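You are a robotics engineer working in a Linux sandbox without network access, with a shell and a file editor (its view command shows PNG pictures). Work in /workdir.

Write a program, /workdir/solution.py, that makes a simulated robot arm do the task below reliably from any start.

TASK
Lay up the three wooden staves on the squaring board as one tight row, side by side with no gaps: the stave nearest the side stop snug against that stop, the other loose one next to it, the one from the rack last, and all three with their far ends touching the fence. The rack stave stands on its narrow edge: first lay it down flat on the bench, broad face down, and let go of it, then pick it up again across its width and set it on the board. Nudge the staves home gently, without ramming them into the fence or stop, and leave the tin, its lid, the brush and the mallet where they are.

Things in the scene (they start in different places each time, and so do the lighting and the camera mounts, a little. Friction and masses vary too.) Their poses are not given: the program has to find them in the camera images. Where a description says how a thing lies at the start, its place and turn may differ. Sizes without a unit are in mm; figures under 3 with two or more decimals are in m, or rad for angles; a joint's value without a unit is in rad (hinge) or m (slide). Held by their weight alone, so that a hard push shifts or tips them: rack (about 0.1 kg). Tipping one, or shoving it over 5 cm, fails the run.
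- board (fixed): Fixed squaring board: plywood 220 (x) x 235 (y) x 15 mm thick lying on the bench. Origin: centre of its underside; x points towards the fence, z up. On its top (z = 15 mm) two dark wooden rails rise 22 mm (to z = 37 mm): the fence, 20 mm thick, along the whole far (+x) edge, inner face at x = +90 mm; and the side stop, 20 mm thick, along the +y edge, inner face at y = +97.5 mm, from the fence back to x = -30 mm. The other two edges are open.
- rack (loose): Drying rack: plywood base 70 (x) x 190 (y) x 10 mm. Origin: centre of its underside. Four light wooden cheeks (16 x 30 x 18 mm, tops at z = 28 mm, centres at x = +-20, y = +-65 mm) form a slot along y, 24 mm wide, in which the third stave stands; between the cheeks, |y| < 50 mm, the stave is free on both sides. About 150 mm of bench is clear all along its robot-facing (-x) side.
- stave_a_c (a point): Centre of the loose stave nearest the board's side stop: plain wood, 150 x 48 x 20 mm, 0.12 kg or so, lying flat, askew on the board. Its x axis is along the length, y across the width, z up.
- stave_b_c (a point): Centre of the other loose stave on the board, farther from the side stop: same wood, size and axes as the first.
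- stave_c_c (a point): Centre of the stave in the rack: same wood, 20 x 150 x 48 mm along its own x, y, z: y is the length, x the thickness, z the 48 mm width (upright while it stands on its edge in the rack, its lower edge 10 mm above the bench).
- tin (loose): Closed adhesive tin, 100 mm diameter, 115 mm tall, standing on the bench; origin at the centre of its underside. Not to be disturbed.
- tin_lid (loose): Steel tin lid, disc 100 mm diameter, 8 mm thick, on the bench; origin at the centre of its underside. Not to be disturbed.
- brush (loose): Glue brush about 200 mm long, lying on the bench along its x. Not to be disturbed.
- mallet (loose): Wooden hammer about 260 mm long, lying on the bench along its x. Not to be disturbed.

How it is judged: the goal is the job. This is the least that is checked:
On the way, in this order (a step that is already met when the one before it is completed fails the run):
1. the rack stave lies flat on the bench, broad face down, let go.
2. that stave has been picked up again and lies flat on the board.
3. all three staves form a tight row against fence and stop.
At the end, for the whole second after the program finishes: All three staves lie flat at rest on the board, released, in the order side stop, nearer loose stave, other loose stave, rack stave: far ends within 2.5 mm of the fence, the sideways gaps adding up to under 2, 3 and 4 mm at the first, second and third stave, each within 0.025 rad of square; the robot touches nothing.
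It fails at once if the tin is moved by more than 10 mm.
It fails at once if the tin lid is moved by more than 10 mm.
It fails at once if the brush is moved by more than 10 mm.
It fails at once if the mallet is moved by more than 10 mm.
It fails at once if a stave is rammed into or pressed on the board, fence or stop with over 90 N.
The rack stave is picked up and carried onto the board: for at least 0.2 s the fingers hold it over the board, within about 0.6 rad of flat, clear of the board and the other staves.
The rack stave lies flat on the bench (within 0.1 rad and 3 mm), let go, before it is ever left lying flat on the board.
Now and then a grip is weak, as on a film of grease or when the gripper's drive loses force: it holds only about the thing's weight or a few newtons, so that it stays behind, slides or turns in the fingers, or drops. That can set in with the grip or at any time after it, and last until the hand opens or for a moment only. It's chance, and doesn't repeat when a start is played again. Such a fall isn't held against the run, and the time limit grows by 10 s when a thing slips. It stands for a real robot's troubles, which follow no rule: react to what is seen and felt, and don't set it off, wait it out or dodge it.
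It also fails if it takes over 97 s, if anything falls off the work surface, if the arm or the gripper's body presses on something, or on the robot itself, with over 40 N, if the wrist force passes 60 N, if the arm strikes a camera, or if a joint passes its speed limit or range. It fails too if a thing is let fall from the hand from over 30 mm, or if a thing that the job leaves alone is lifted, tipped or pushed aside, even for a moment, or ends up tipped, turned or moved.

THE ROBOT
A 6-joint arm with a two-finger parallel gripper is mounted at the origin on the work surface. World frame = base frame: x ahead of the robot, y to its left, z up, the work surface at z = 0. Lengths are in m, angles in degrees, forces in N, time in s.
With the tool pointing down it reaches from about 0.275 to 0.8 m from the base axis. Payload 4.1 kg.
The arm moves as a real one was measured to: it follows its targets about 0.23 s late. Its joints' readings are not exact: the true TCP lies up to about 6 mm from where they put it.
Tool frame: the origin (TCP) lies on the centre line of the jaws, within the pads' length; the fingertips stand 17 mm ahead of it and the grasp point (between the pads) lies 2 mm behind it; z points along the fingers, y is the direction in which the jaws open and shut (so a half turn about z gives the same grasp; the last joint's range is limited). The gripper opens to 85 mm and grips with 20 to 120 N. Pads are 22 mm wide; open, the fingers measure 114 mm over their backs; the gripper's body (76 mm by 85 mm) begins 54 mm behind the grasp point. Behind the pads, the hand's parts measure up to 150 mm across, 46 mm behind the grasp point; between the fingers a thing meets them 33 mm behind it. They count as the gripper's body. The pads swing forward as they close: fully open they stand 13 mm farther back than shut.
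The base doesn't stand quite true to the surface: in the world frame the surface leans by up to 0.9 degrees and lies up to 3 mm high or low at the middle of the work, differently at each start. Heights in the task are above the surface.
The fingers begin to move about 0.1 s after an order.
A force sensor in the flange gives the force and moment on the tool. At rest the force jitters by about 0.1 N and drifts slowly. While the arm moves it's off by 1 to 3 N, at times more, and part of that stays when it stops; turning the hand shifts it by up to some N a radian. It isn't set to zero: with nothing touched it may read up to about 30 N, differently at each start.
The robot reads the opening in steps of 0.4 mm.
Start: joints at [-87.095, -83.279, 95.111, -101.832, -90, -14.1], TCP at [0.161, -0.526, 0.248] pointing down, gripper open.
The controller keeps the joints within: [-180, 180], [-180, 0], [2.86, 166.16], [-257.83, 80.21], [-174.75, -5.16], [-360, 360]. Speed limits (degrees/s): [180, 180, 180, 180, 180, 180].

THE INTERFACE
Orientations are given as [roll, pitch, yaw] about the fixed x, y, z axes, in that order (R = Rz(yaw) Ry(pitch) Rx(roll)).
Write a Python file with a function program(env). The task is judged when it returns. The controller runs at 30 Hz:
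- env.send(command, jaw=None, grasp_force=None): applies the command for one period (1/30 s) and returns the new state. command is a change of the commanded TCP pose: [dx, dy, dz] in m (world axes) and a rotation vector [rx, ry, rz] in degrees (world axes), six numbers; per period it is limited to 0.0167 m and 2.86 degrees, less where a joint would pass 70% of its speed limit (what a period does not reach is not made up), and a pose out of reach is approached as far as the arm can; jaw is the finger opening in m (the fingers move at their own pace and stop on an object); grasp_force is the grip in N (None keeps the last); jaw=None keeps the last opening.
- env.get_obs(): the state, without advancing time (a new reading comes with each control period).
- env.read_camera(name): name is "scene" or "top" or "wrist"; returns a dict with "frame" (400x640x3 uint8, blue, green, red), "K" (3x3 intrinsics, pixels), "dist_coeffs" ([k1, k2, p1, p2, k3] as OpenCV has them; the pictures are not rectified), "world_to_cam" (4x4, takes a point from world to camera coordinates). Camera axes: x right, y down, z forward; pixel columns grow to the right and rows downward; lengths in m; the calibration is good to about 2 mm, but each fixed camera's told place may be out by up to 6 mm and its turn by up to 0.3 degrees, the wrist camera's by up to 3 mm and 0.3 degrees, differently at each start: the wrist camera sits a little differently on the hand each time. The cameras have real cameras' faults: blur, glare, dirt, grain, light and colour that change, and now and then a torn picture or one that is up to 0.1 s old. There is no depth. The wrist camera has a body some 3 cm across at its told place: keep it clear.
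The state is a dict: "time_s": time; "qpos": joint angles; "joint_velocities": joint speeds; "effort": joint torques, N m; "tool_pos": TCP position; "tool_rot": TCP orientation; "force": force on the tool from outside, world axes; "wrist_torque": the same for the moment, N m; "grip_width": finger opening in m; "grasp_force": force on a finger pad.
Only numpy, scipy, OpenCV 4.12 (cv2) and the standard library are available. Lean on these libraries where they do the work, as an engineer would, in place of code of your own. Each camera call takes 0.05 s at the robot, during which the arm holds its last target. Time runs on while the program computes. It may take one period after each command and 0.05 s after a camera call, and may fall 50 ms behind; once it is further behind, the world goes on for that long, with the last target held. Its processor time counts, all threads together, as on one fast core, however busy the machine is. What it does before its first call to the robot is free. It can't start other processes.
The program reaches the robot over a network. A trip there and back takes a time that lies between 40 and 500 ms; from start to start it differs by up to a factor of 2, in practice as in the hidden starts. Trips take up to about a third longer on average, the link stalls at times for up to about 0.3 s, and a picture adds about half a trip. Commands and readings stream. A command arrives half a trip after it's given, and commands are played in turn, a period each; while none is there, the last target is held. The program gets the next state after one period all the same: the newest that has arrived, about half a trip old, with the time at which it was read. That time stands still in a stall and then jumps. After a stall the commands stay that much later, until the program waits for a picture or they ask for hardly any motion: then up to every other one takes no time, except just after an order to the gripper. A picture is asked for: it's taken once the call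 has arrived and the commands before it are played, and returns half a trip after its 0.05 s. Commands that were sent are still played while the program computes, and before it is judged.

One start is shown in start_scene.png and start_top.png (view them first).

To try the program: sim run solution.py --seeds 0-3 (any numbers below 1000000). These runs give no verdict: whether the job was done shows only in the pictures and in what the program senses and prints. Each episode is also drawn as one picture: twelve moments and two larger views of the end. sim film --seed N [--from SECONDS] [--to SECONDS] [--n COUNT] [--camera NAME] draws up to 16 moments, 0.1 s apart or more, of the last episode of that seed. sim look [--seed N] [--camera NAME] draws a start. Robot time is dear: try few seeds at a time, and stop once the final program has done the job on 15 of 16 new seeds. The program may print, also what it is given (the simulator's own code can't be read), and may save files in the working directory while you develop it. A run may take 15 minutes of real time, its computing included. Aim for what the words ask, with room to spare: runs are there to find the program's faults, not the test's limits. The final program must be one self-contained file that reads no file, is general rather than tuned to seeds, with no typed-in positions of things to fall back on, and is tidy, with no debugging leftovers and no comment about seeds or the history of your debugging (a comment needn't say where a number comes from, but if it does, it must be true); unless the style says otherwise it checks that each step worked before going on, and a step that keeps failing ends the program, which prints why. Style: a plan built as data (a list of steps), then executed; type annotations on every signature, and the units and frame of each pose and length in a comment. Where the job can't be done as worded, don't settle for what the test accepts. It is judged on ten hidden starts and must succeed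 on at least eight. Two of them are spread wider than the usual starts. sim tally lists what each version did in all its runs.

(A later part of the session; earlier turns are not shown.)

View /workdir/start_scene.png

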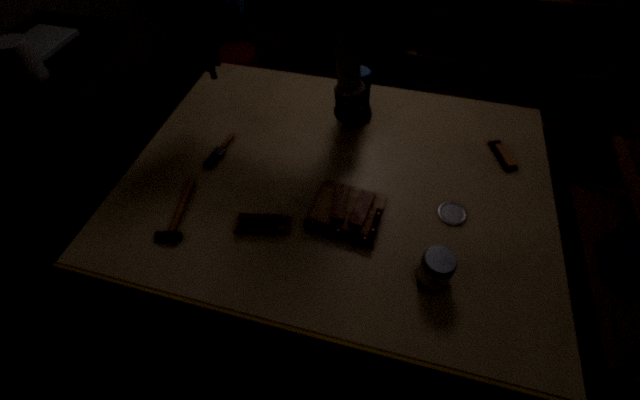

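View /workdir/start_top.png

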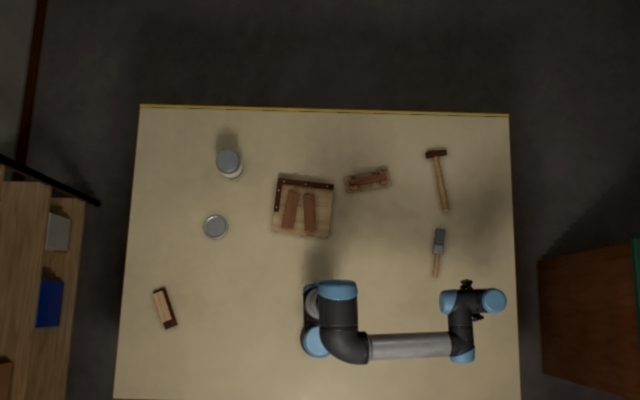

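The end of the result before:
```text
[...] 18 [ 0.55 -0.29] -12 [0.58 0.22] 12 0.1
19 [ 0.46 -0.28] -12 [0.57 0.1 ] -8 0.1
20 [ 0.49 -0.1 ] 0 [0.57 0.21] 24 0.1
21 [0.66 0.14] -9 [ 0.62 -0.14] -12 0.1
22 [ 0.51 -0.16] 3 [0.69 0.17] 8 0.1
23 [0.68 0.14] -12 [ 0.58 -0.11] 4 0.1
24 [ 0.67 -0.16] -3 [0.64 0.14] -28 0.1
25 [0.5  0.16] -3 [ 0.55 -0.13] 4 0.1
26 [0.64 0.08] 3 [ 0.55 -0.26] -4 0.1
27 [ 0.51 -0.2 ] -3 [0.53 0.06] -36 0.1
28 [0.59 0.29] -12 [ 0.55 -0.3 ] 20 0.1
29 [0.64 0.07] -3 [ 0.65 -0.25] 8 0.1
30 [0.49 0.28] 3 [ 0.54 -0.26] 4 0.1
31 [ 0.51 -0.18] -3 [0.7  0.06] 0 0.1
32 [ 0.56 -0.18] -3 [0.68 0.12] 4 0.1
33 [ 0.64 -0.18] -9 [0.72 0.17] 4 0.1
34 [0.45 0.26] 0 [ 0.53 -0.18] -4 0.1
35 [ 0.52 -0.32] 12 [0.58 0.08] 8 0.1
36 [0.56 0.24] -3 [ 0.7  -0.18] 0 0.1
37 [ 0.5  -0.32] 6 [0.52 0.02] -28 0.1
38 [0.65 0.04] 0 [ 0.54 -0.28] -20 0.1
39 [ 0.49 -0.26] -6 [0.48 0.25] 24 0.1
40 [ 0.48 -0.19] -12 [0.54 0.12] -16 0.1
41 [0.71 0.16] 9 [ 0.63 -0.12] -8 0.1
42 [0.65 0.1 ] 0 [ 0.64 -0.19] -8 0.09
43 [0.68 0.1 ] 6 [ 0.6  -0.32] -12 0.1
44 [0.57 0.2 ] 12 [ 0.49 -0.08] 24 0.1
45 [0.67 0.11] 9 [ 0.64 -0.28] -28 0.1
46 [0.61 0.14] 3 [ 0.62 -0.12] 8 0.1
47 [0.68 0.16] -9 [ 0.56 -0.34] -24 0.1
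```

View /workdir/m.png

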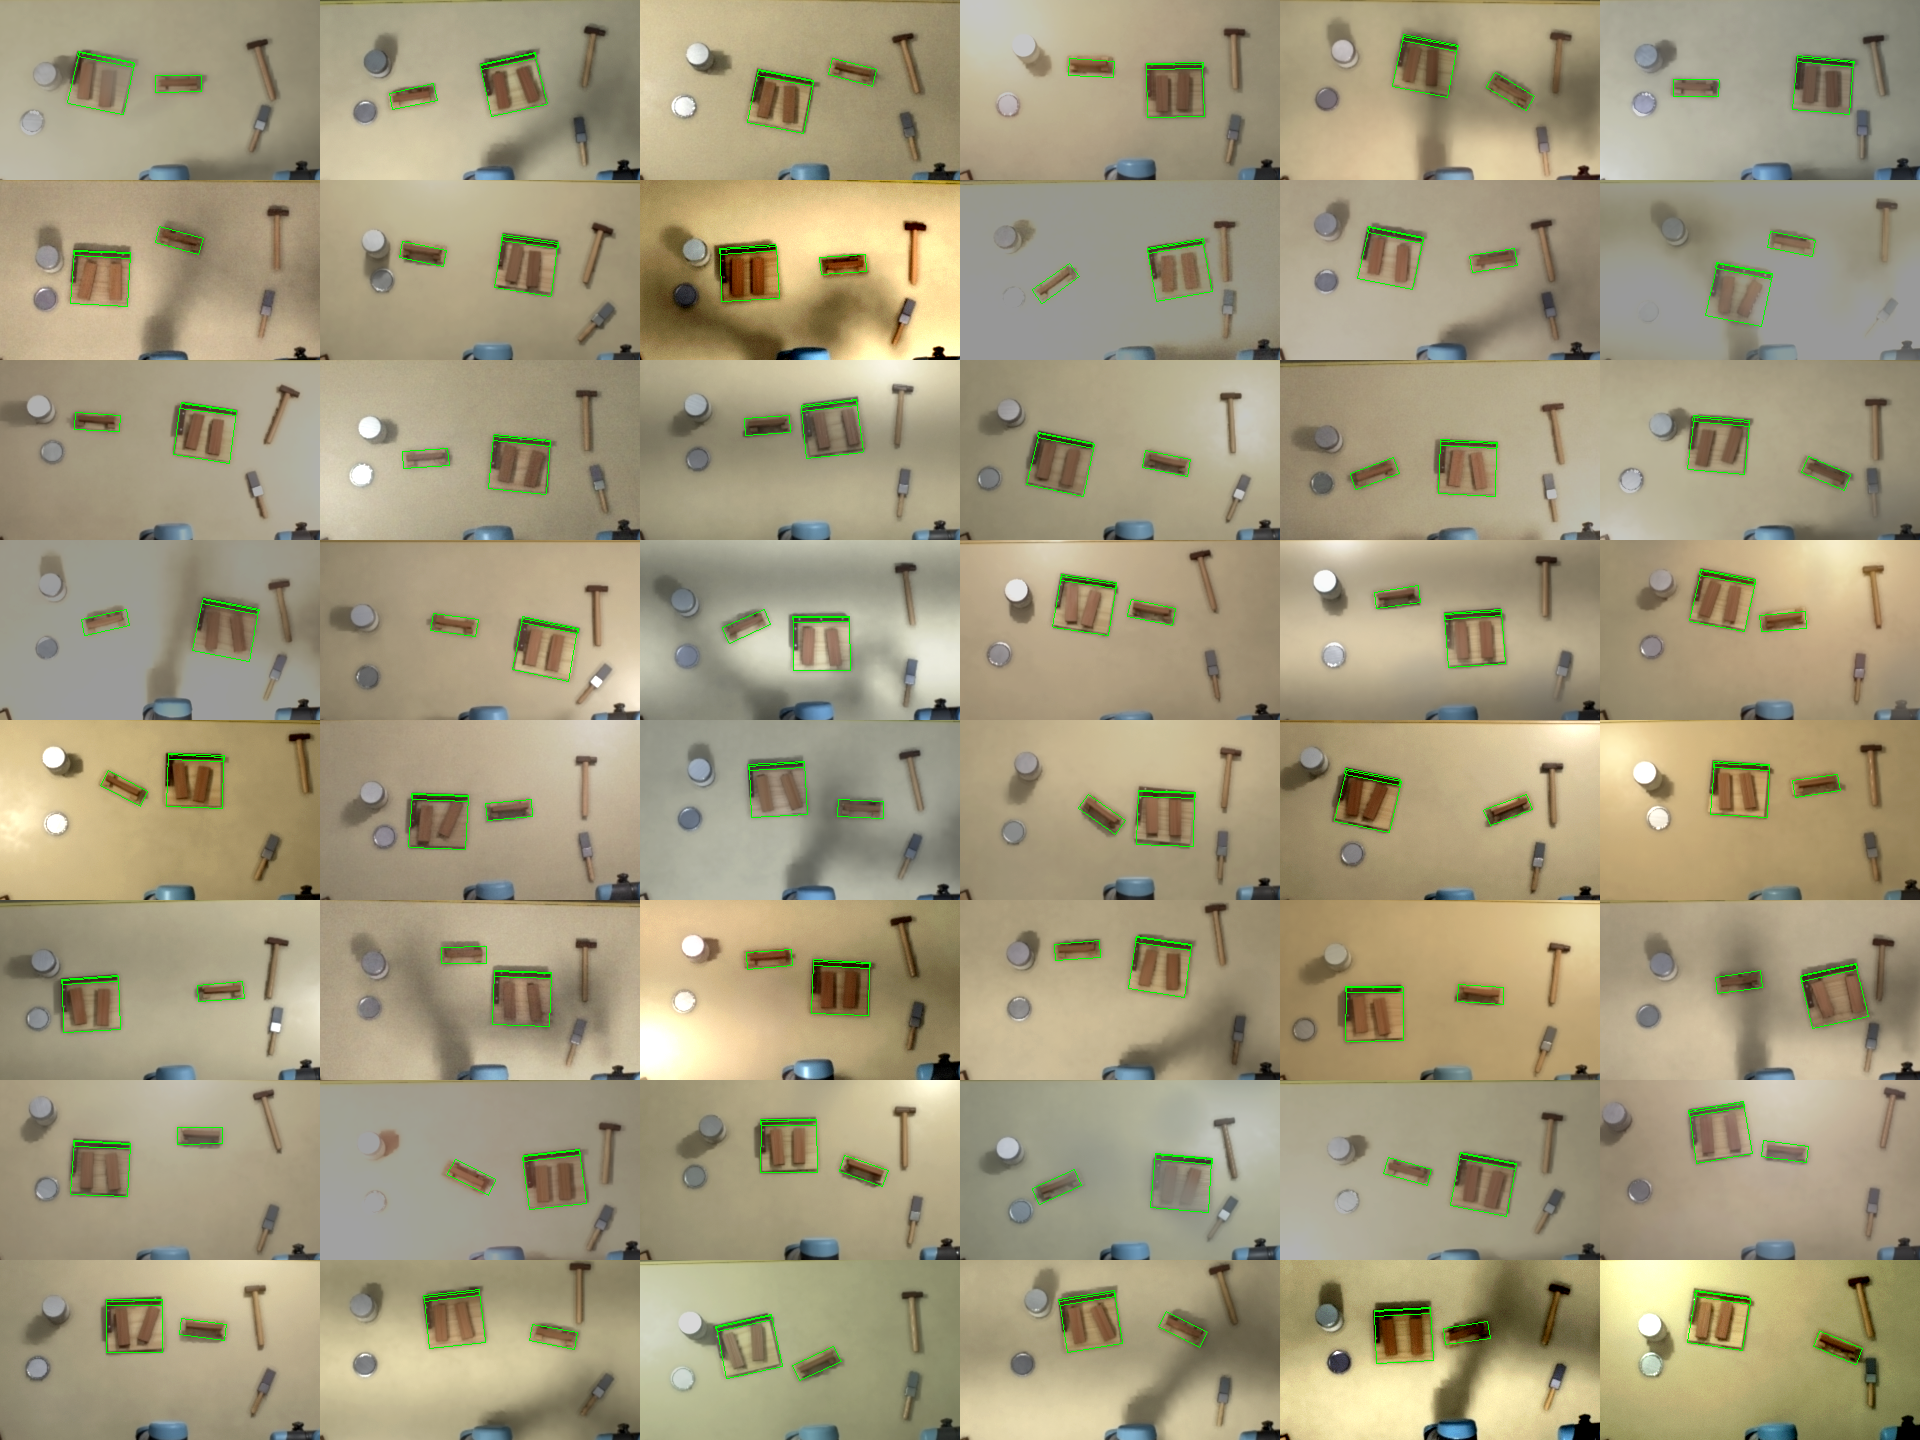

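```bash
cd /workdir; mkdir -p wr; for s in $(seq 0 47); do p=$(sim look --seed $s --camera wrist | sed 's/picture: //'); mv $p wr/$s.png; done; python3 -c "
import cv2,numpy as np
im=[cv2.resize(cv2.imread(f'wr/{i}.png'),(320,200),interpolation=cv2.INTER_AREA) for i in range(48)]
cv2.imwrite('m.png',np.vstack([np.hstack(im[i:i+6]) for i in range(0,48,6)]))
im=[cv2.imread(f'wr/{i}.png')[270:400] for i in (0,3,5)]
cv2.imwrite('m2.png',cv2.resize(np.vstack(im),None,fx=3,fy=3,interpolation=cv2.INTER_CUBIC))"
```

View /workdir/m.png

View /workdir/m2.png

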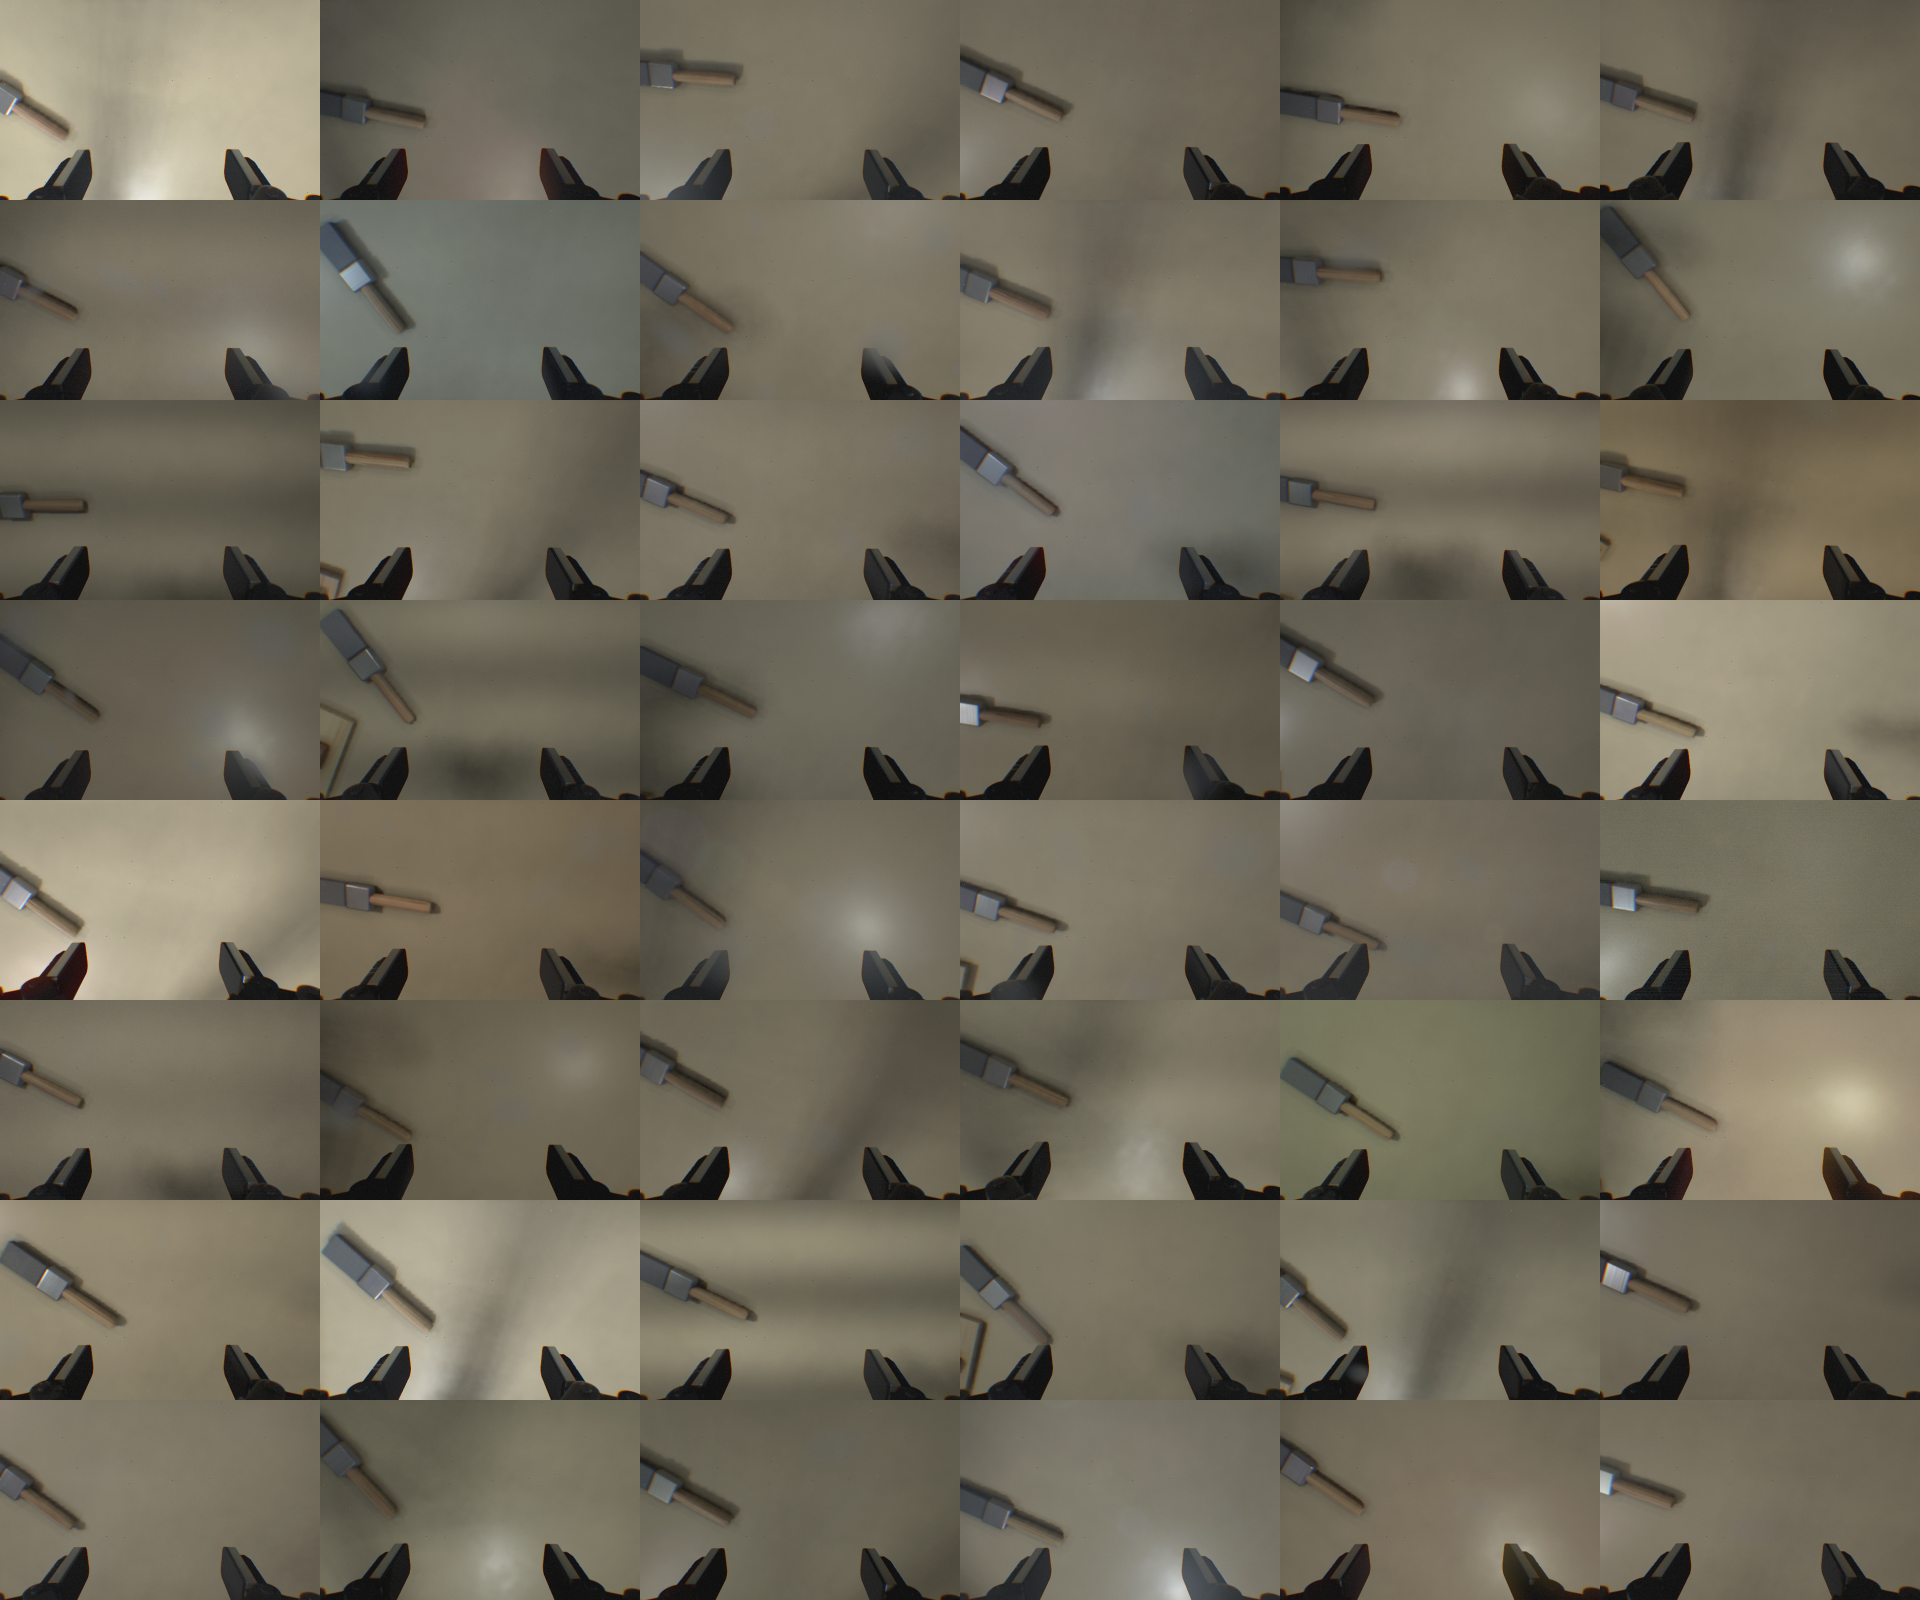

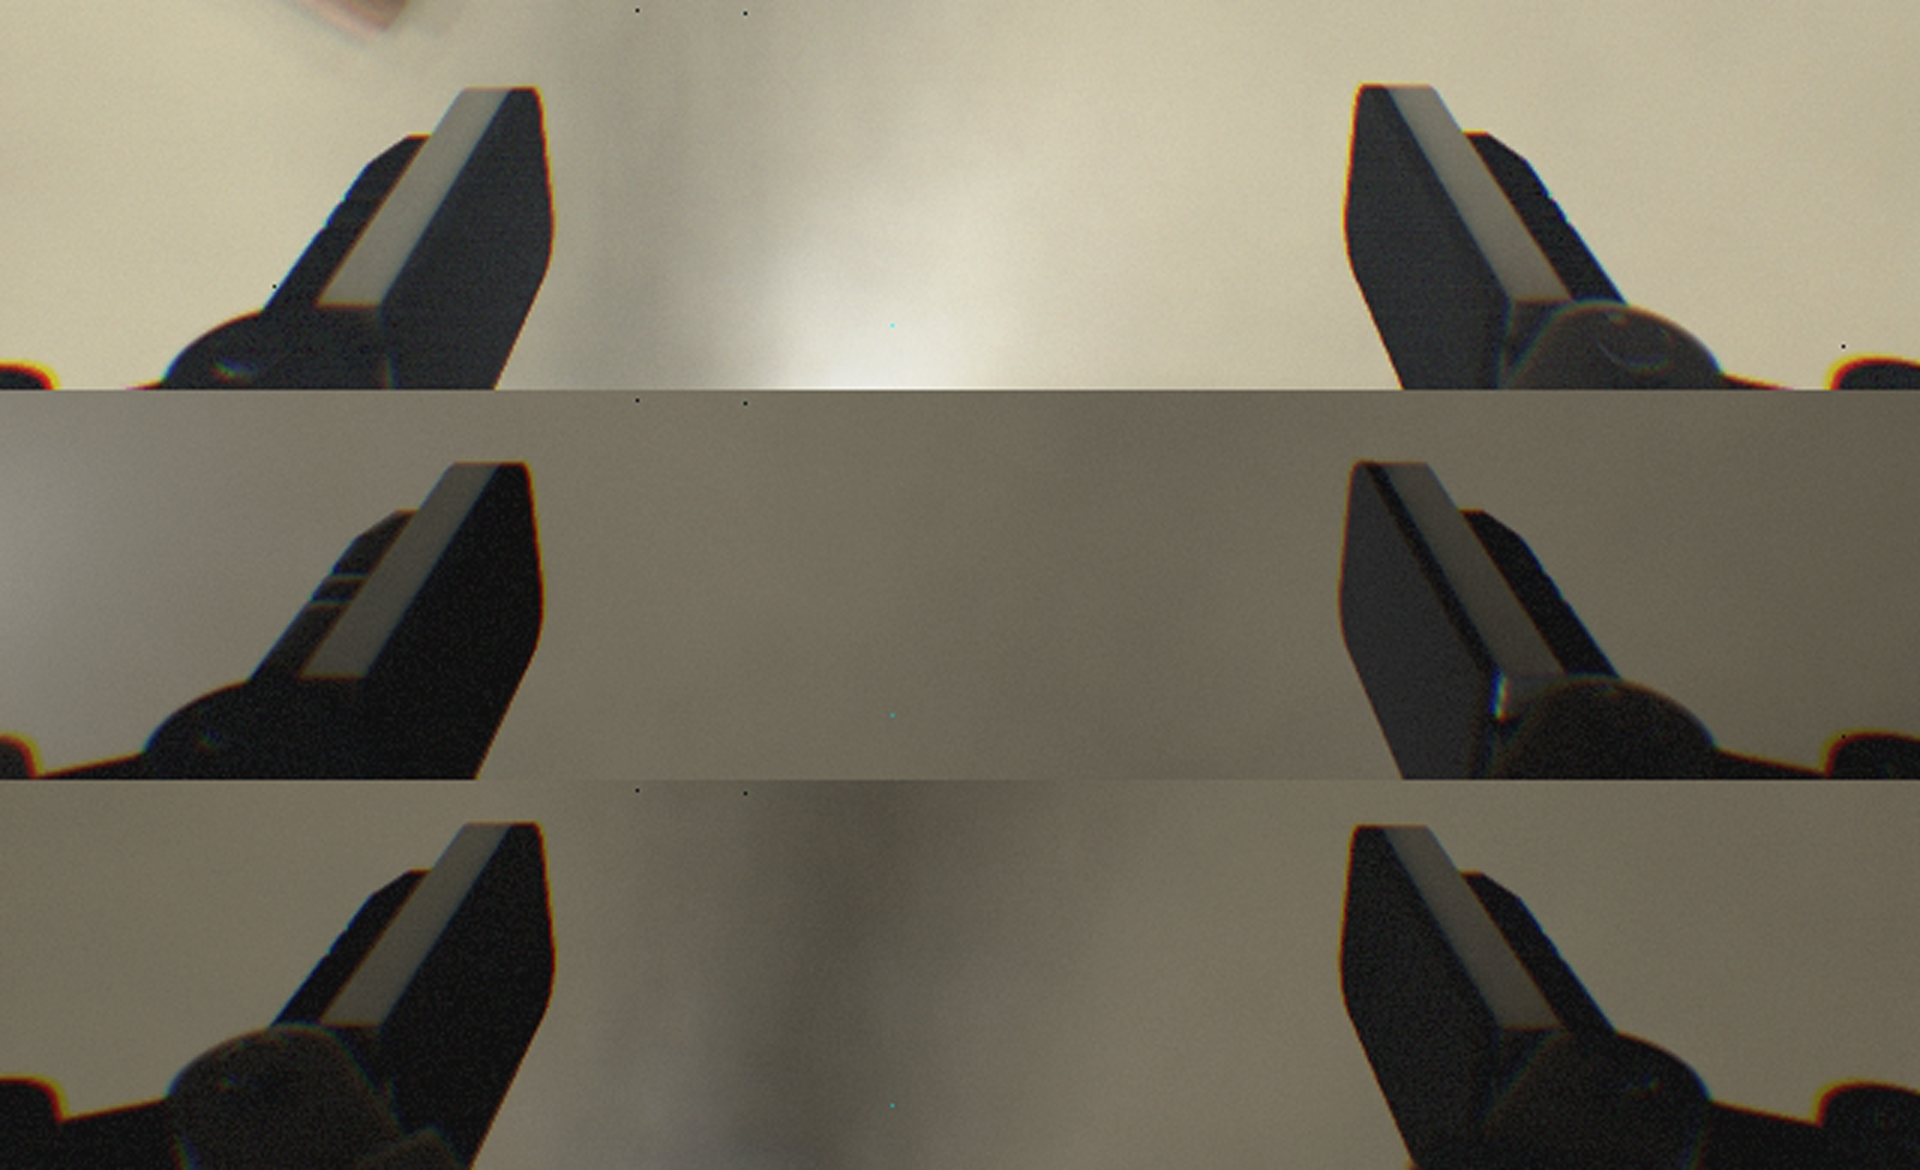

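```bash
cd /workdir; cat > dev/arm.py <<'E'

# ---------------------------------------------------------------------------------------------
# The arm
# ---------------------------------------------------------------------------------------------
PERIOD = 1 / 30  # s
SERVO_LAG = 0.09  # s, each of the two time constants of the arm's lag that moves make up for
RAMP = 11  # periods over which a move gathers and loses speed
FAST, NEAR, PUSH = 0.40, 0.15, 0.05  # m/s: in the open, close to things, sliding a stave
TURN_RATE = np.radians(72)  # rad/s
OPEN = 0.085  # m, widest opening
PAD_HALF, PAD_THICK, FINGER_THICK = 0.011, 0.008, 0.0145  # m: along tool x; at the tip; behind it
GRIP_FORCE, TOUCH_FORCE, BUMP_FORCE = 40.0, 5.0, 15.0  # N
DOWN = pose(roll=np.pi)  # tool pointing down, its x (the camera's side) along the parent's x


def tip_ahead(opening: float) -> float:
    """How far (m) the fingertips stand ahead of the TCP: the pads swing on 57.5 mm links."""
    return float(np.sqrt(0.0575 ** 2 - (opening / 2 - 0.0057) ** 2)) - 0.0398


def coordinates(tool: Pose) -> Vec:
    """Position (m) and roll, pitch, yaw (rad) of a tool pose, counted from pointing down."""
    return np.r_[tool[:3, 3], Rotation.from_matrix((tool @ DOWN)[:3, :3]).as_euler("xyz")]


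class Arm:
    """Smooth, force-guarded moves of the TCP; all poses are in the world frame."""

    def __init__(self, env: Any) -> None:
        self.env = env
        self.state = env.get_obs()
        self.target = self.tool  # the commanded pose
        self.jaw = OPEN  # m, the commanded opening
        self.held: Optional[float] = None  # m, the size of what the fingers should be holding

    @property
    def tool(self) -> Pose:
        return pose(self.state["tool_pos"], *np.radians(self.state["tool_rot"]))

    @property
    def force(self) -> Vec:
        return np.array(self.state["force"], float)

    def send(self, target: Pose) -> None:
        """Command a pose for one period, or as much of the way there as a period allows."""
        step = target[:3, 3] - self.target[:3, 3]
        turn = Rotation.from_matrix(target[:3, :3] @ self.target[:3, :3].T).as_rotvec()
        share = 1 / max(1.0, np.linalg.norm(step) / 0.0165, np.linalg.norm(turn) / np.radians(2.8))
        step, turn = share * step, share * turn
        self.target = shifted(self.target, step)
        self.target[:3, :3] = Rotation.from_rotvec(turn).as_matrix() @ self.target[:3, :3]
        self.state = self.env.send([*step, *np.degrees(turn)], jaw=self.jaw, grasp_force=GRIP_FORCE)

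    def hold(self, seconds: float) -> None:
        for _ in range(round(seconds / PERIOD)):
            self.send(self.target)

    def settle(self, within: float = 0.0004) -> None:
        """Wait until the TCP is within a distance (m) of its target; make up for a lost motion."""
        goal = self.target
        for _ in range(3):
            for _ in range(40):
                error = relative(goal, self.tool)
                turn = Rotation.from_matrix(error[:3, :3]).magnitude()
                if np.linalg.norm(error[:3, 3]) < within and turn < 4 * within:
                    return
                self.send(goal)
            if np.abs(self.state["joint_velocities"]).max() < 0.5:
                self.target = self.tool
                self.move(goal, speed=PUSH)
        raise StepFailed("the arm does not reach its target")

    def move(self, *path: Pose, speed: float = FAST) -> None:
        """Go through the poses in straight lines with rounded corners, at a speed in m/s."""
        knots = np.array([coordinates(tool) for tool in (self.target, *path)])
        legs = np.diff(knots, axis=0)
        spans = np.maximum(np.linalg.norm(legs[:, :3], axis=1) / speed,
                           np.linalg.norm(legs[:, 3:], axis=1) / TURN_RATE)
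        times = np.r_[0, np.cumsum(np.maximum(spans, PERIOD))]
        ticks = np.arange(-RAMP, np.ceil(times[-1] / PERIOD) + RAMP + 1) * PERIOD
        window = np.sin(np.pi * (np.arange(RAMP) + 0.5) / RAMP)
        route = np.stack([np.convolve(np.interp(ticks, times, column), window / window.sum(), "valid")
                          for column in knots.T], 1)
        velocity = np.gradient(route, PERIOD, axis=0)
        route += 2 * SERVO_LAG * velocity + SERVO_LAG ** 2 * np.gradient(velocity, PERIOD, axis=0)
        rest = self.force
        for row in route[1:-1]:
            self.send(pose(row[:3], *row[3:]) @ DOWN)
            if np.linalg.norm(self.force - rest) > BUMP_FORCE:
                self.recoil(knots[0, :3] - self.tool[:3, 3], 0.004)
                raise StepFailed("the hand met an unexpected resistance")
            self.check_grip()
        while not np.allclose(self.target, path[-1], atol=1e-7):
            self.send(path[-1])

    def recoil(self, direction: Vec, distance: float) -> None:
        """Take the target back at once to a distance (m) from where the TCP is, along a direction."""
        goal = shifted(self.tool, distance * direction / max(np.linalg.norm(direction), 1e-9))
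        for _ in range(6):
            self.send(goal)

    def touch(self, direction: Vec, limit: float, lead: float) -> Optional[Pose]:
        """Creep along a unit direction (world) until something resists; return the tool pose then.

        The target never runs more than `lead` (m) ahead of the reported TCP, which bounds the force
        however late the link is. Returns None when nothing is met within `limit` (m).
        """
        self.settle(0.0007)
        start, rest, travel = self.target, self.force, 0.0
        while (reached := (self.tool[:3, 3] - start[:3, 3]) @ direction) < limit:
            travel = max(travel, reached + lead)
            self.send(shifted(start, travel * direction))
            self.check_grip()
            if (rest - self.force) @ direction > TOUCH_FORCE:
                contact = shifted(start, ((self.tool[:3, 3] - start[:3, 3]) @ direction) * direction)
                self.send(shifted(contact, -0.0003 * direction))
                return contact
            if self.stalled(travel):
                break
        return None

    def check_grip(self) -> None:
        if self.held is not None and self.state["grip_width"] < self.held - 0.006:
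            self.held = None
            raise StepFailed("the stave slipped out of the fingers")

    def picture(self, camera: str) -> dict[str, Any]:
        shot = self.env.read_camera(camera)
        self.state = self.env.get_obs()
        return shot

E
cat > dev/probe2_tail.py <<'E'
import pickle,time
def program(env):
    arm=Arm(env);pics=[]
    def pic(n,tag):
        c=arm.picture(n);pics.append((tag,c,arm.tool));return c
    top=View(pic('top','top'));pic('wrist','start');b=spot_board(top);r=spot_rack(top,b)
    def go(tag,*p):
        t=arm.state['time_s'];arm.move(*p);t1=arm.state['time_s'];arm.settle();print(tag,round(t1-t,2),round(arm.state['time_s']-t1,2),end='; ');pic('wrist',tag)
    go('b0',b@pose((0,0,.27))@DOWN)
    go('b1',b@pose((0,-.03,.20),yaw=np.pi/2)@DOWN)
    s=np.sign(relative(r,b)[1,3])
    go('r0',r@pose((0,0,.21),yaw=s*np.pi/2)@DOWN)
    go('r1',r@pose((0,0,.11),yaw=s*np.pi/2)@DOWN)
    pickle.dump((b,r,pics),open(f'/workdir/data/view_{b[0,3]:.2f}_{b[1,3]:.2f}.pkl','wb'))
E
cat dev/head.py dev/vis1.py dev/arm.py dev/probe2_tail.py > dev/probe2.py; sim run dev/probe2.py --seeds 0,8,11,29,35,46 | grep -v drawn; python3 -c "
import pickle,glob,cv2,numpy as np
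cv2.imwrite('m.png',np.vstack([np.hstack([cv2.resize(p[1]['frame'],(480,300),interpolation=cv2.INTER_AREA) for p in pickle.load(open(f,'rb'))[2][2:]]) for f in sorted(glob.glob('data/view*'))]))"
```

View /workdir/m.png

```text
seed 0: stopped at 5.30 s: the program stopped with an error, or used up its computing time (5.3 s, 0.1 s of it while the program computed)
  peaks (forces smoothed over 0.04 s; joint_speed as a share of its limit): {'wrist_N': 2.03, 'joint_speed': 0.41}
  printed:
    Traceback (most recent call last):
      File "/workdir/dev/probe2.py", line 349, in program
        go('b1',b@pose((0,-.03,.20),yaw=np.pi/2)@DOWN)
        ~~^^^^^^^^^^^^^^^^^^^^^^^^^^^^^^^^^^^^^^^^^^^^
      File "/workdir/dev/probe2.py", line 347, in go
        t=arm.state['time_s'];arm.move(*p);t1=arm.state['time_s'];arm.settle();print(tag,round(t1-t,2),round(arm.state['time_s']-t1,2),end='; ');pic('wrist',tag)
                              ~~~~~~~~^^^^
      File "/workdir/dev/probe2.py", line 299, in move
        raise StepFailed("the hand met an unexpected resistance")
    program.StepFailed: the hand met an unexpected resistance
    b0 2.7 0.27; 
seed 8: ran (9.33 s, 0.11 s of it while the program computed)
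  peaks (forces smoothed over 0.04 s; joint_speed as a share of its limit): {'wrist_N': 2.08, 'joint_speed': 0.41}
  printed:
    b0 2.54 0.28; b1 1.67 0.24; r0 1.33 0.2; r1 0.67 0.14; 
seed 11: ran (8.9 s, 0.11 s of it while the program computed)
  peaks (forces smoothed over 0.04 s; joint_speed as a share of its limit): {'wrist_N': 2.11, 'joint_speed': 0.41}
  printed:
    b0 2.21 0.3; b1 1.67 0.37; r0 1.13 0.21; r1 0.67 0.07; 
seed 29: ran (8.98 s, 0.1 s of it while the program computed)
  peaks (forces smoothed over 0.04 s; joint_speed as a share of its limit): {'wrist_N': 2.13, 'joint_speed': 0.41}
  printed:
    b0 2.49 0.25; b1 1.67 0.19; r0 1.13 0.23; r1 0.66 0.07; 
seed 35: ran (9.93 s, 0.1 s of it while the program computed)
  peaks (forces smoothed over 0.04 s; joint_speed as a share of its limit): {'wrist_N': 2.11, 'joint_speed': 0.49}
  printed:
    b0 1.72 0.2; b1 1.67 0.24; r0 3.03 0.2; r1 0.66 0.07; 
seed 46: ran (9.17 s, 0.1 s of it while the program computed)
  peaks (forces smoothed over 0.04 s; joint_speed as a share of its limit): {'wrist_N': 2.1, 'joint_speed': 0.41}
  printed:
    b0 2.5 0.27; b1 1.67 0.21; r0 1.03 0.22; r1 0.68 0.27; 
6 run
```

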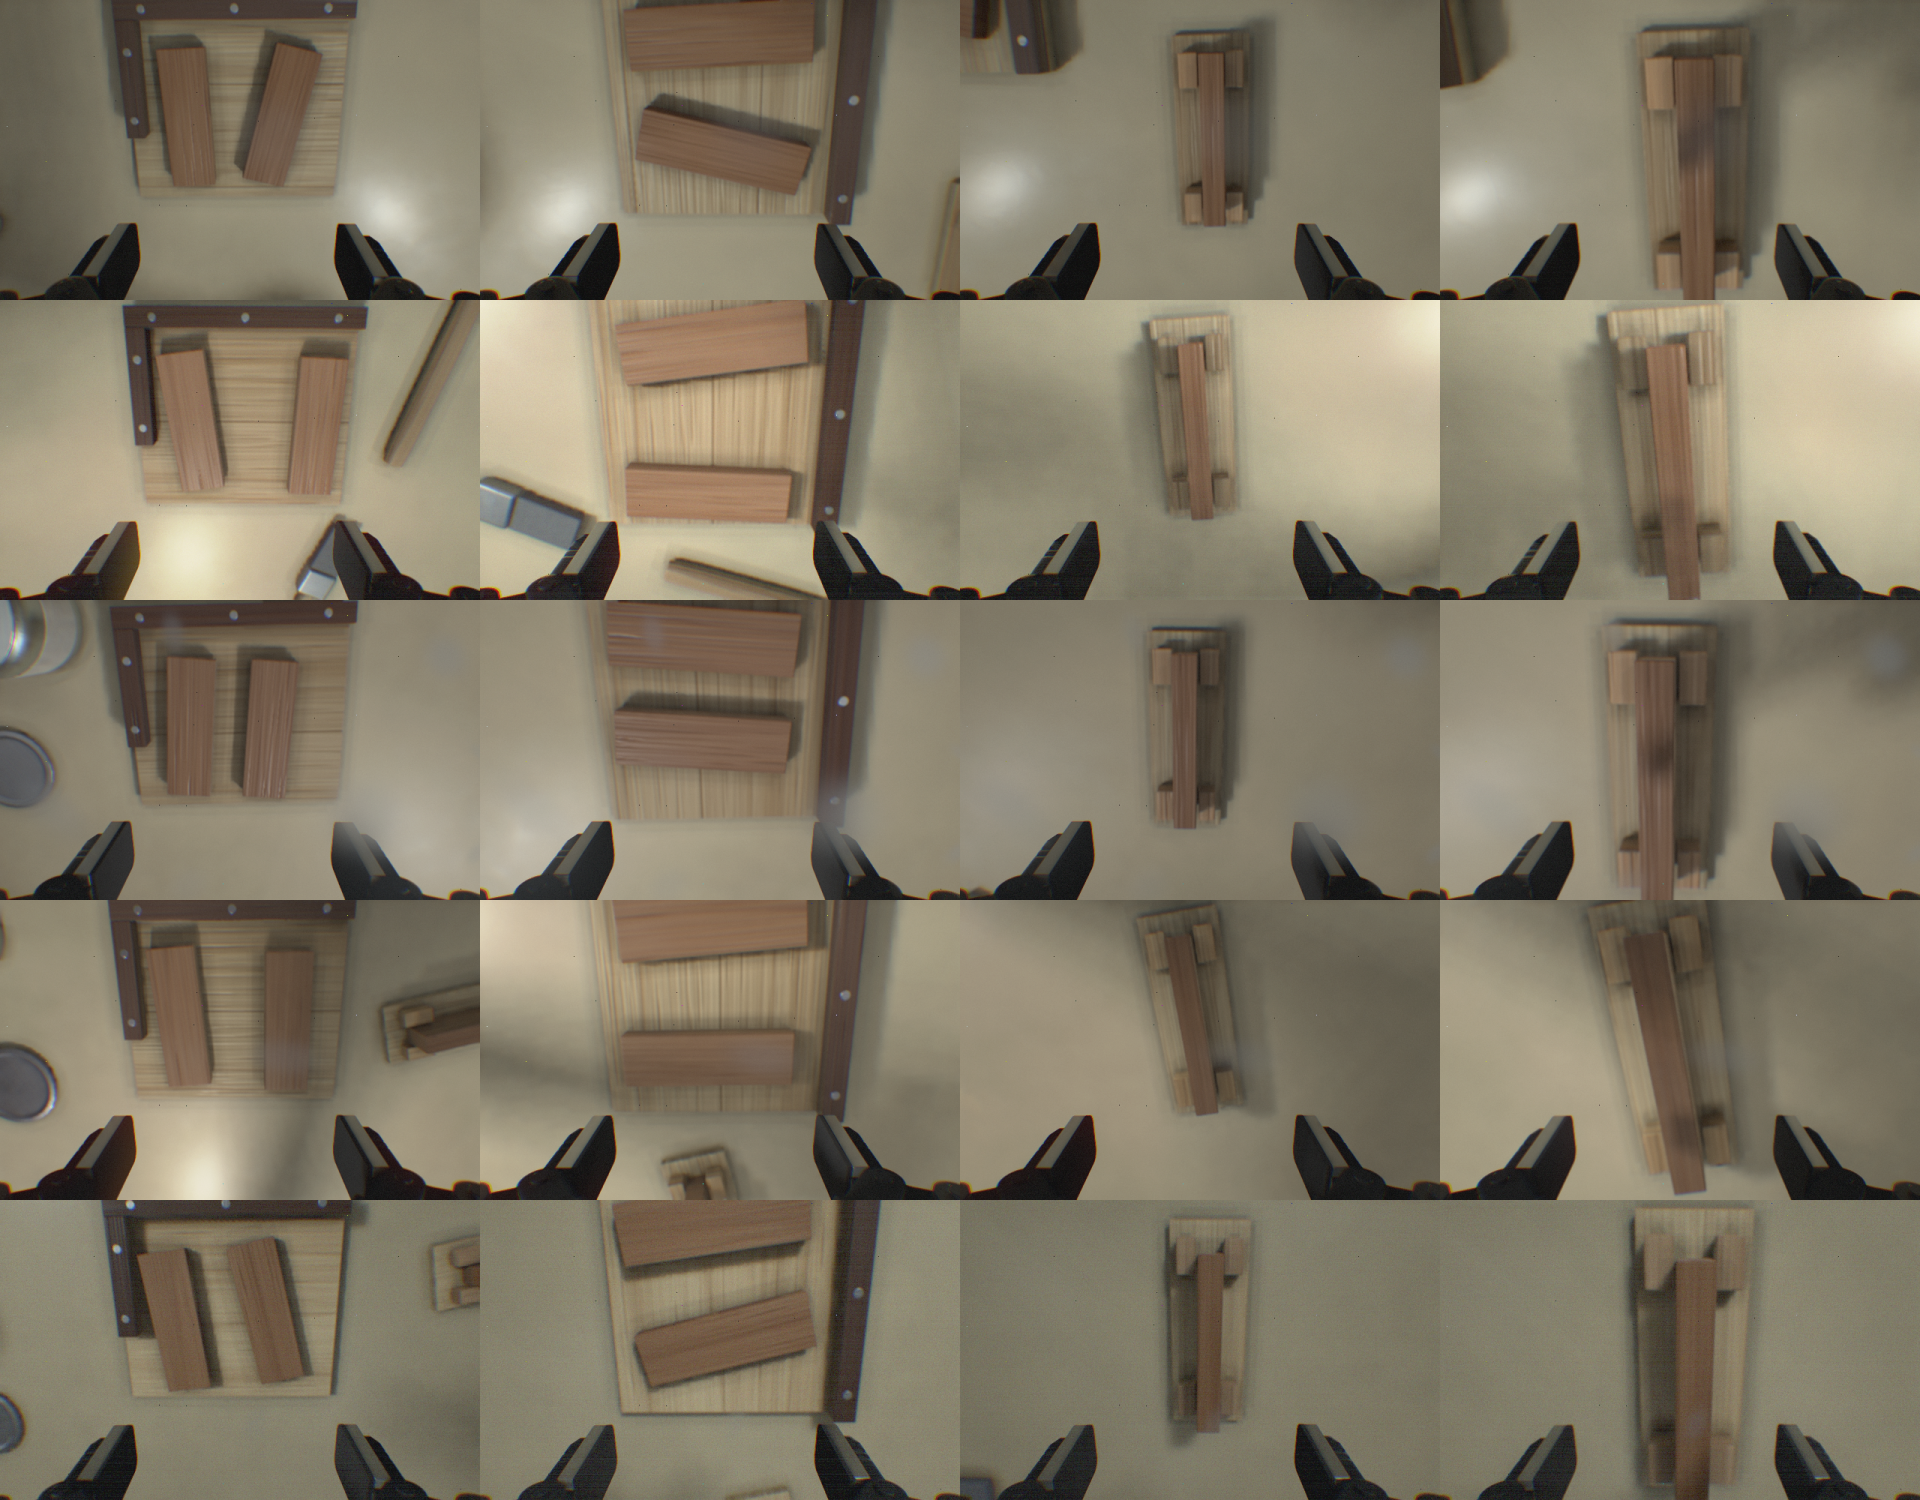

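```bash
cd /workdir; python3 - <<'E'
import cv2,numpy as np
for i in range(0,48,4):
    im=cv2.imread(f'wr/{i}.png').astype(float);out=[]
    for sl,sg in((slice(165,200),1),(slice(435,470),-1)):
        p=im[315:335,sl].mean(0);d=np.maximum(sg*np.diff(p,axis=0),0)**2;c=(d*np.arange(len(d))[:,None]).sum(0)/d.sum(0);out.append(c+sl.start)
    w=out[1]-out[0];print(i,(w/w[1]).round(4),w[1].round(1))
E
cat > dev/vis2.py <<'E'

# ---------------------------------------------------------------------------------------------
# Vision: fitting box models to the edges in wrist pictures
# ---------------------------------------------------------------------------------------------
Solid = tuple[Pose, Box]  # a box and the world pose of its frame


@dataclass
class Outline:
    """Points (m, model frame) on a model's outline, with each one's edge and outward directions."""
    points: Vec
    along: Vec
    outward: Vec


def silhouette(solids: Sequence[Box], eye: Vec, spacing: float = 0.004) -> Outline:
    """Points on the edges that bound the boxes as seen from the eye (m, model frame)."""
    rows = []
    axes = np.eye(3)
    for (centre, half), k, si, sj in itertools.product(solids, range(3), (-1, 1), (-1, 1)):
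        i, j = (k + 1) % 3, (k + 2) % 3
        if (si * (eye - centre)[i] > half[i]) == (sj * (eye - centre)[j] > half[j]):
            continue
        outward = si * axes[i] + sj * axes[j]
        reach = half[k] - 0.003
        count = max(round(2 * reach / spacing), 6)
        points = centre + outward * half + np.linspace(-reach, reach, count)[:, None] * axes[k]
        rows.append(np.stack([points, np.tile(axes[k], (count, 1)), np.tile(outward, (count, 1))]))
    return Outline(*np.concatenate(rows, axis=1))


def blocked(eye: Vec, points: Vec, solids: Sequence[Solid], beyond: float) -> Vec:
    """Which rays from the eye meet a solid before they get `beyond` (m) past their point (world)."""
    hit = np.zeros(len(points), bool)
    for frame, (centre, half) in solids:
        origin = (eye - frame[:3, 3]) @ frame[:3, :3] - centre
        rays = (points - eye) @ frame[:3, :3] + 1e-9
        low, high = (-half - origin) / rays, (half - origin) / rays
        enter, leave = np.minimum(low, high).max(1), np.maximum(low, high).min(1)
        hit |= (enter < leave) & (enter < 1 + beyond / np.linalg.norm(rays, axis=1))
    return hit


@dataclass
class Model:
    """What to fit: boxes, what may hide or adjoin them, and how their inside differs in the picture."""
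    solids: Sequence[Box]
    hidden_by: Sequence[Solid] = ()
    alike: Sequence[Solid] = ()  # of the same colour: no edge shows against these
    red: float = 1.0  # weights of redness and darkness in the cue that is higher inside
    dark: float = 0.0
    outline: Optional[Outline] = None  # given where the outline is not that of the boxes


def find_edges(view: View, model: Model, frame: Pose, reach: int) -> tuple[Vec, Vec, Vec, Vec]:
    """Look for the model's outline within `reach` pixels of where the pose puts it.

    Returns the model points (m), their normals and edge places in the picture (pixels), and the
    strength of each edge (0 to 1).
    """
    eye = view.camera[:3, 3]
    line = model.outline or silhouette(model.solids, apply(np.linalg.inv(frame), eye))
    pixels = view.project(apply(frame, line.points))
    tangent = view.project(apply(frame, line.points + 0.001 * line.along)) - pixels
    outside = apply(frame, line.points + 0.0015 * line.outward)
    span = np.linalg.norm(tangent, axis=1)
    tangent /= span[:, None] + 1e-9
    normal = tangent[:, ::-1] * [1, -1]
    normal *= np.sign(((view.project(outside) - pixels) * normal).sum(1))[:, None]
    height, width = view.redness.shape
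    keep = (span > 0.5) & (pixels > 5).all(1) & (pixels < [width - 6, height - 6]).all(1)
    keep &= ~blocked(eye, outside, model.hidden_by, 0.0)
    keep &= ~blocked(eye, outside, [*model.alike, *((frame, solid) for solid in model.solids)], 1.0)
    if model.outline is None:
        keep &= ~blocked(eye, outside, view.fingers, 0.0)
    if not keep.any():
        return np.zeros((0, 3)), np.zeros((0, 2)), np.zeros((0, 2)), np.zeros(0)
    pixels, tangent, normal = pixels[keep], tangent[keep], normal[keep]

    steps = np.arange(-reach - 4, reach + 4.1, 0.5)
    lanes = pixels[:, None] + steps[:, None] * normal[:, None]
    profile = np.mean([sample(view.colour, lanes + side * tangent[:, None]) for side in (-2, 0, 2)], 0)
    cue = model.red * (profile[..., 2] - profile[..., 1]) - model.dark * profile[..., 1]
    drop = np.maximum((cue[:, 2:-14] + cue[:, 5:-11] - cue[:, 11:-5] - cue[:, 14:-2]) / 2, 0)
    linear = np.exp(profile - profile.mean(1, keepdims=True))
    sharpness = np.linalg.norm(linear[:, 10:-6] - linear[:, 6:-10], axis=2)
    score = drop * (np.sqrt(sharpness) if reach > 3 else sharpness)
    rows, peak = np.arange(len(score)), score.argmax(1)
    inner = np.clip(peak, 1, score.shape[1] - 2)
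    before, top, after = (score[rows, inner + k] for k in (-1, 0, 1))
    nudge = np.clip(0.5 * (after - before) / np.maximum(2 * top - before - after, 1e-9), -1, 1)
    offset = steps[8:-8][inner] + 0.5 * nudge
    strength = np.clip(drop[rows, peak] / 0.10, 0, 1) * (peak == inner)
    return line.points[keep], normal, pixels + offset[:, None] * normal, strength


def fit(views: Sequence[View], model: Model, guess: Pose, slack: Sequence[float],
        reaches: Sequence[int] = (12, 7, 4, 2)) -> tuple[Pose, float]:
    """Pose (world) that lays the model's outline on the pictures' edges, and the share that agrees.

    `slack` is how far the pose is expected to differ from the guess: m along and rad about the
    world's axes.
    """
    def moved(delta: Vec) -> Pose:
        frame = twist(delta)
        frame[:3, :3] = frame[:3, :3] @ guess[:3, :3]
        return shifted(frame, guess[:3, 3])

    def misses(delta: Vec) -> Vec:
        frame = moved(delta)
        return np.concatenate([((view.project(apply(frame, points)) - places) * normals).sum(1)
                               for view, (points, normals, places, _) in zip(views, edges)])

    slack, scaled, support = np.array(slack), np.zeros(6), 0.0
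    for reach in reaches:
        edges = [find_edges(view, model, moved(scaled * slack), reach) for view in views]
        strength = np.concatenate([found[3] for found in edges])
        if strength.sum() < 8:
            return guess, 0.0
        for _ in range(3):
            weight = 0.4 * np.sqrt(strength / (1 + (misses(scaled * slack) / (0.35 * reach)) ** 2))
            scaled = least_squares(lambda s: np.r_[weight * misses(s * slack), s], scaled,
                                   method="lm", max_nfev=9).x
        support = float(np.mean((np.abs(misses(scaled * slack)) < 1.2) & (strength > 0.3)))
    return moved(scaled * slack), support


def calibrate_mount(shot: dict[str, Any], tool: Pose, opening: float) -> Optional[Pose]:
    """Correction (camera frame) of the wrist camera's told pose, from the outline of the open pads."""
    tip, rows = tip_ahead(opening), []
    for side in (-1, 1):
        y = side * opening / 2
        rows += [((x, y, tip), (1, 0, 0), (0, -side, 1)) for x in np.linspace(-0.006, 0.006, 10)]
        rows += [((-PAD_HALF, y, tip - z), (0, 0, 1), (-1, -side, 0)) for z in np.linspace(0.006, 0.02, 10)]
        rows += [((PAD_HALF - 0.001, y + side * d, tip - 0.002), (0, 1, 0), (1, 0, 1))
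                 for d in np.linspace(0.001, 0.005, 6)]
    pads = Model([], red=0.0, dark=0.3, outline=Outline(*np.array(rows, float).transpose(1, 0, 2)))
    view = View(shot)
    seen, support = fit([view], pads, tool, [0.004] * 3 + [1e-5] * 3, (18, 12, 7, 4, 2))
    if support < 0.6:
        return None
    return pose((tool[:3, 3] - seen[:3, 3]) @ view.camera[:3, :3])

E
cat > dev/tcal.py <<'E'
exec(''.join(open(f'dev/{n}.py').read() for n in ('head','vis1','vis2','arm')))
import pickle,glob,time
np.set_printoptions(precision=2,suppress=True,linewidth=160)
b,r,pics=pickle.load(open(sorted(glob.glob('data/view*'))[0],'rb'));c=dict(pics[1][1]);tool=pics[1][2];A=[]
for i in range(48):
    c['frame']=cv2.imread(f'wr/{i}.png');t=time.process_time();m=calibrate_mount(c,tool,.0853)
    if m is None: print(i,None);continue
    d=relative(tool,View(c).camera)[:3,:3]@m[:3,3]*1e3;A.append(d);print(i,d,round(np.linalg.norm(d),1),round(time.process_time()-t,3))
print(np.mean(A,0),np.std(A,0))
for f in sorted(glob.glob('data/view*')):
    print([ (lambda m:None if m is None else (m[:3,3]*1e3).round(1).tolist())(calibrate_mount(c,t,.0853)) for _,c,t in pickle.load(open(f,'rb'))[2][1:]])
E
python3 dev/tcal.py
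```

```text
0 [0.9916 1.     1.0074] 267.2
4 [0.9922 1.     1.0071] 260.6
8 [0.992  1.     1.0073] 266.2
12 [0.9922 1.     1.0072] 268.8
16 [0.9914 1.     1.007 ] 268.5
20 [0.9921 1.     1.0063] 267.7
24 [0.9929 1.     1.0073] 263.3
28 [0.9927 1.     1.0077] 262.5
32 [0.9932 1.     1.0074] 268.0
36 [0.9922 1.     1.0072] 262.2
40 [0.9921 1.     1.008 ] 260.5
44 [0.9923 1.     1.0077] 269.5
0 [ 1.73 -0.64  2.34] 3.0 0.043
1 [1.44 2.32 1.61] 3.2 0.04
2 [ 2.37 -0.08  1.05] 2.6 0.044
3 [-0.11  0.19  2.74] 2.8 0.043
4 [-0.26  0.26 -1.07] 1.1 0.039
5 [-1.87 -0.38  0.01] 1.9 0.042
6 [ 0.22 -0.61  3.4 ] 3.5 0.041
7 [0.25 1.09 2.13] 2.4 0.04
8 [0.83 1.39 1.89] 2.5 0.042
9 [ 0.21 -0.89  2.12] 2.3 0.04
10 [1.97 2.18 0.01] 2.9 0.038
11 [ 2.56 -0.51  0.55] 2.7 0.042
12 [-0.81  0.56  3.08] 3.2 0.041
13 [ 0.22 -1.19  2.54] 2.8 0.043
14 [ 1.45 -0.39  1.89] 2.4 0.04
15 [-0.33  3.    3.14] 4.4 0.04
16 [1.69 0.83 2.91] 3.5 0.04
17 [-1.64  0.86  3.07] 3.6 0.039
18 [ 1.81 -0.08  3.37] 3.8 0.04
19 [0.89 1.91 1.29] 2.5 0.04
20 [0.02 0.18 2.56] 2.6 0.038
21 [-0.76  0.21  2.02] 2.2 0.039
22 [ 1.33 -0.11  0.42] 1.4 0.041
23 [0.8  0.03 3.71] 3.8 0.041
24 [-2.01  2.54  0.18] 3.2 0.04
25 [1.48 2.14 1.66] 3.1 0.04
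26 [2.42 0.97 2.2 ] 3.4 0.041
27 [ 0.13 -1.47  0.35] 1.5 0.038
28 [-1.03  1.61  0.14] 1.9 0.038
29 [ 1.74 -0.03  2.84] 3.3 0.043
30 [1.96 0.26 0.17] 2.0 0.042
31 [-1.32 -1.78  1.53] 2.7 0.044
32 [-0.21  0.73  2.55] 2.7 0.043
33 [-2.52  0.3   0.73] 2.6 0.044
34 [2.02 1.48 1.71] 3.0 0.041
35 [ 2.21 -0.27 -0.82] 2.4 0.044
36 [-0.   -0.81 -0.12] 0.8 0.043
37 [ 1.11  1.07 -0.53] 1.6 0.039
38 [ 1.58 -0.21  2.24] 2.7 0.044
39 [-0.91 -0.98  1.32] 1.9 0.04
40 [ 0.8   2.27 -0.89] 2.6 0.037
41 [-1.48  0.37  3.45] 3.8 0.04
42 [0.56 1.49 1.53] 2.2 0.038
43 [-1.88  0.41  1.7 ] 2.6 0.041
44 [0.38 2.23 3.33] 4.0 0.044
45 [1.77 0.52 0.57] 1.9 0.04
46 [-1.58  0.56  1.14] 2.0 0.042
47 [-0.82  0.74 -0.65] 1.3 0.042
[0.38 0.51 1.52] [1.36 1.1  1.31]
[[-0.5, -2.6, -0.3], [-0.6, -2.7, -1.2], [-0.5, -2.6, -1.2], [-0.5, -2.6, -1.1], [-0.6, -2.7, -0.6]]
[[-0.3, -1.9, -1.5], [-0.4, -2.0, -2.4], [-0.3, -2.0, -2.0], [-0.3, -1.9, -2.1], [-0.2, -1.8, -1.5]]
[[1.4, -1.4, 1.5], [1.4, -1.5, 0.7], [1.4, -1.5, 0.7], [1.4, -1.4, 0.7], [1.4, -1.5, 1.1]]
[[0.6, 1.2, 1.6], [0.4, 1.0, 0.8], [0.5, 1.0, 1.0], [0.5, 1.1, 0.9], [0.5, 1.0, 1.5]]
[[-0.0, -2.5, 2.1], [-0.1, -2.7, 1.3], [0.0, -2.7, 1.3], [-0.0, -2.6, 1.3], [-0.0, -2.7, 1.8]]
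```

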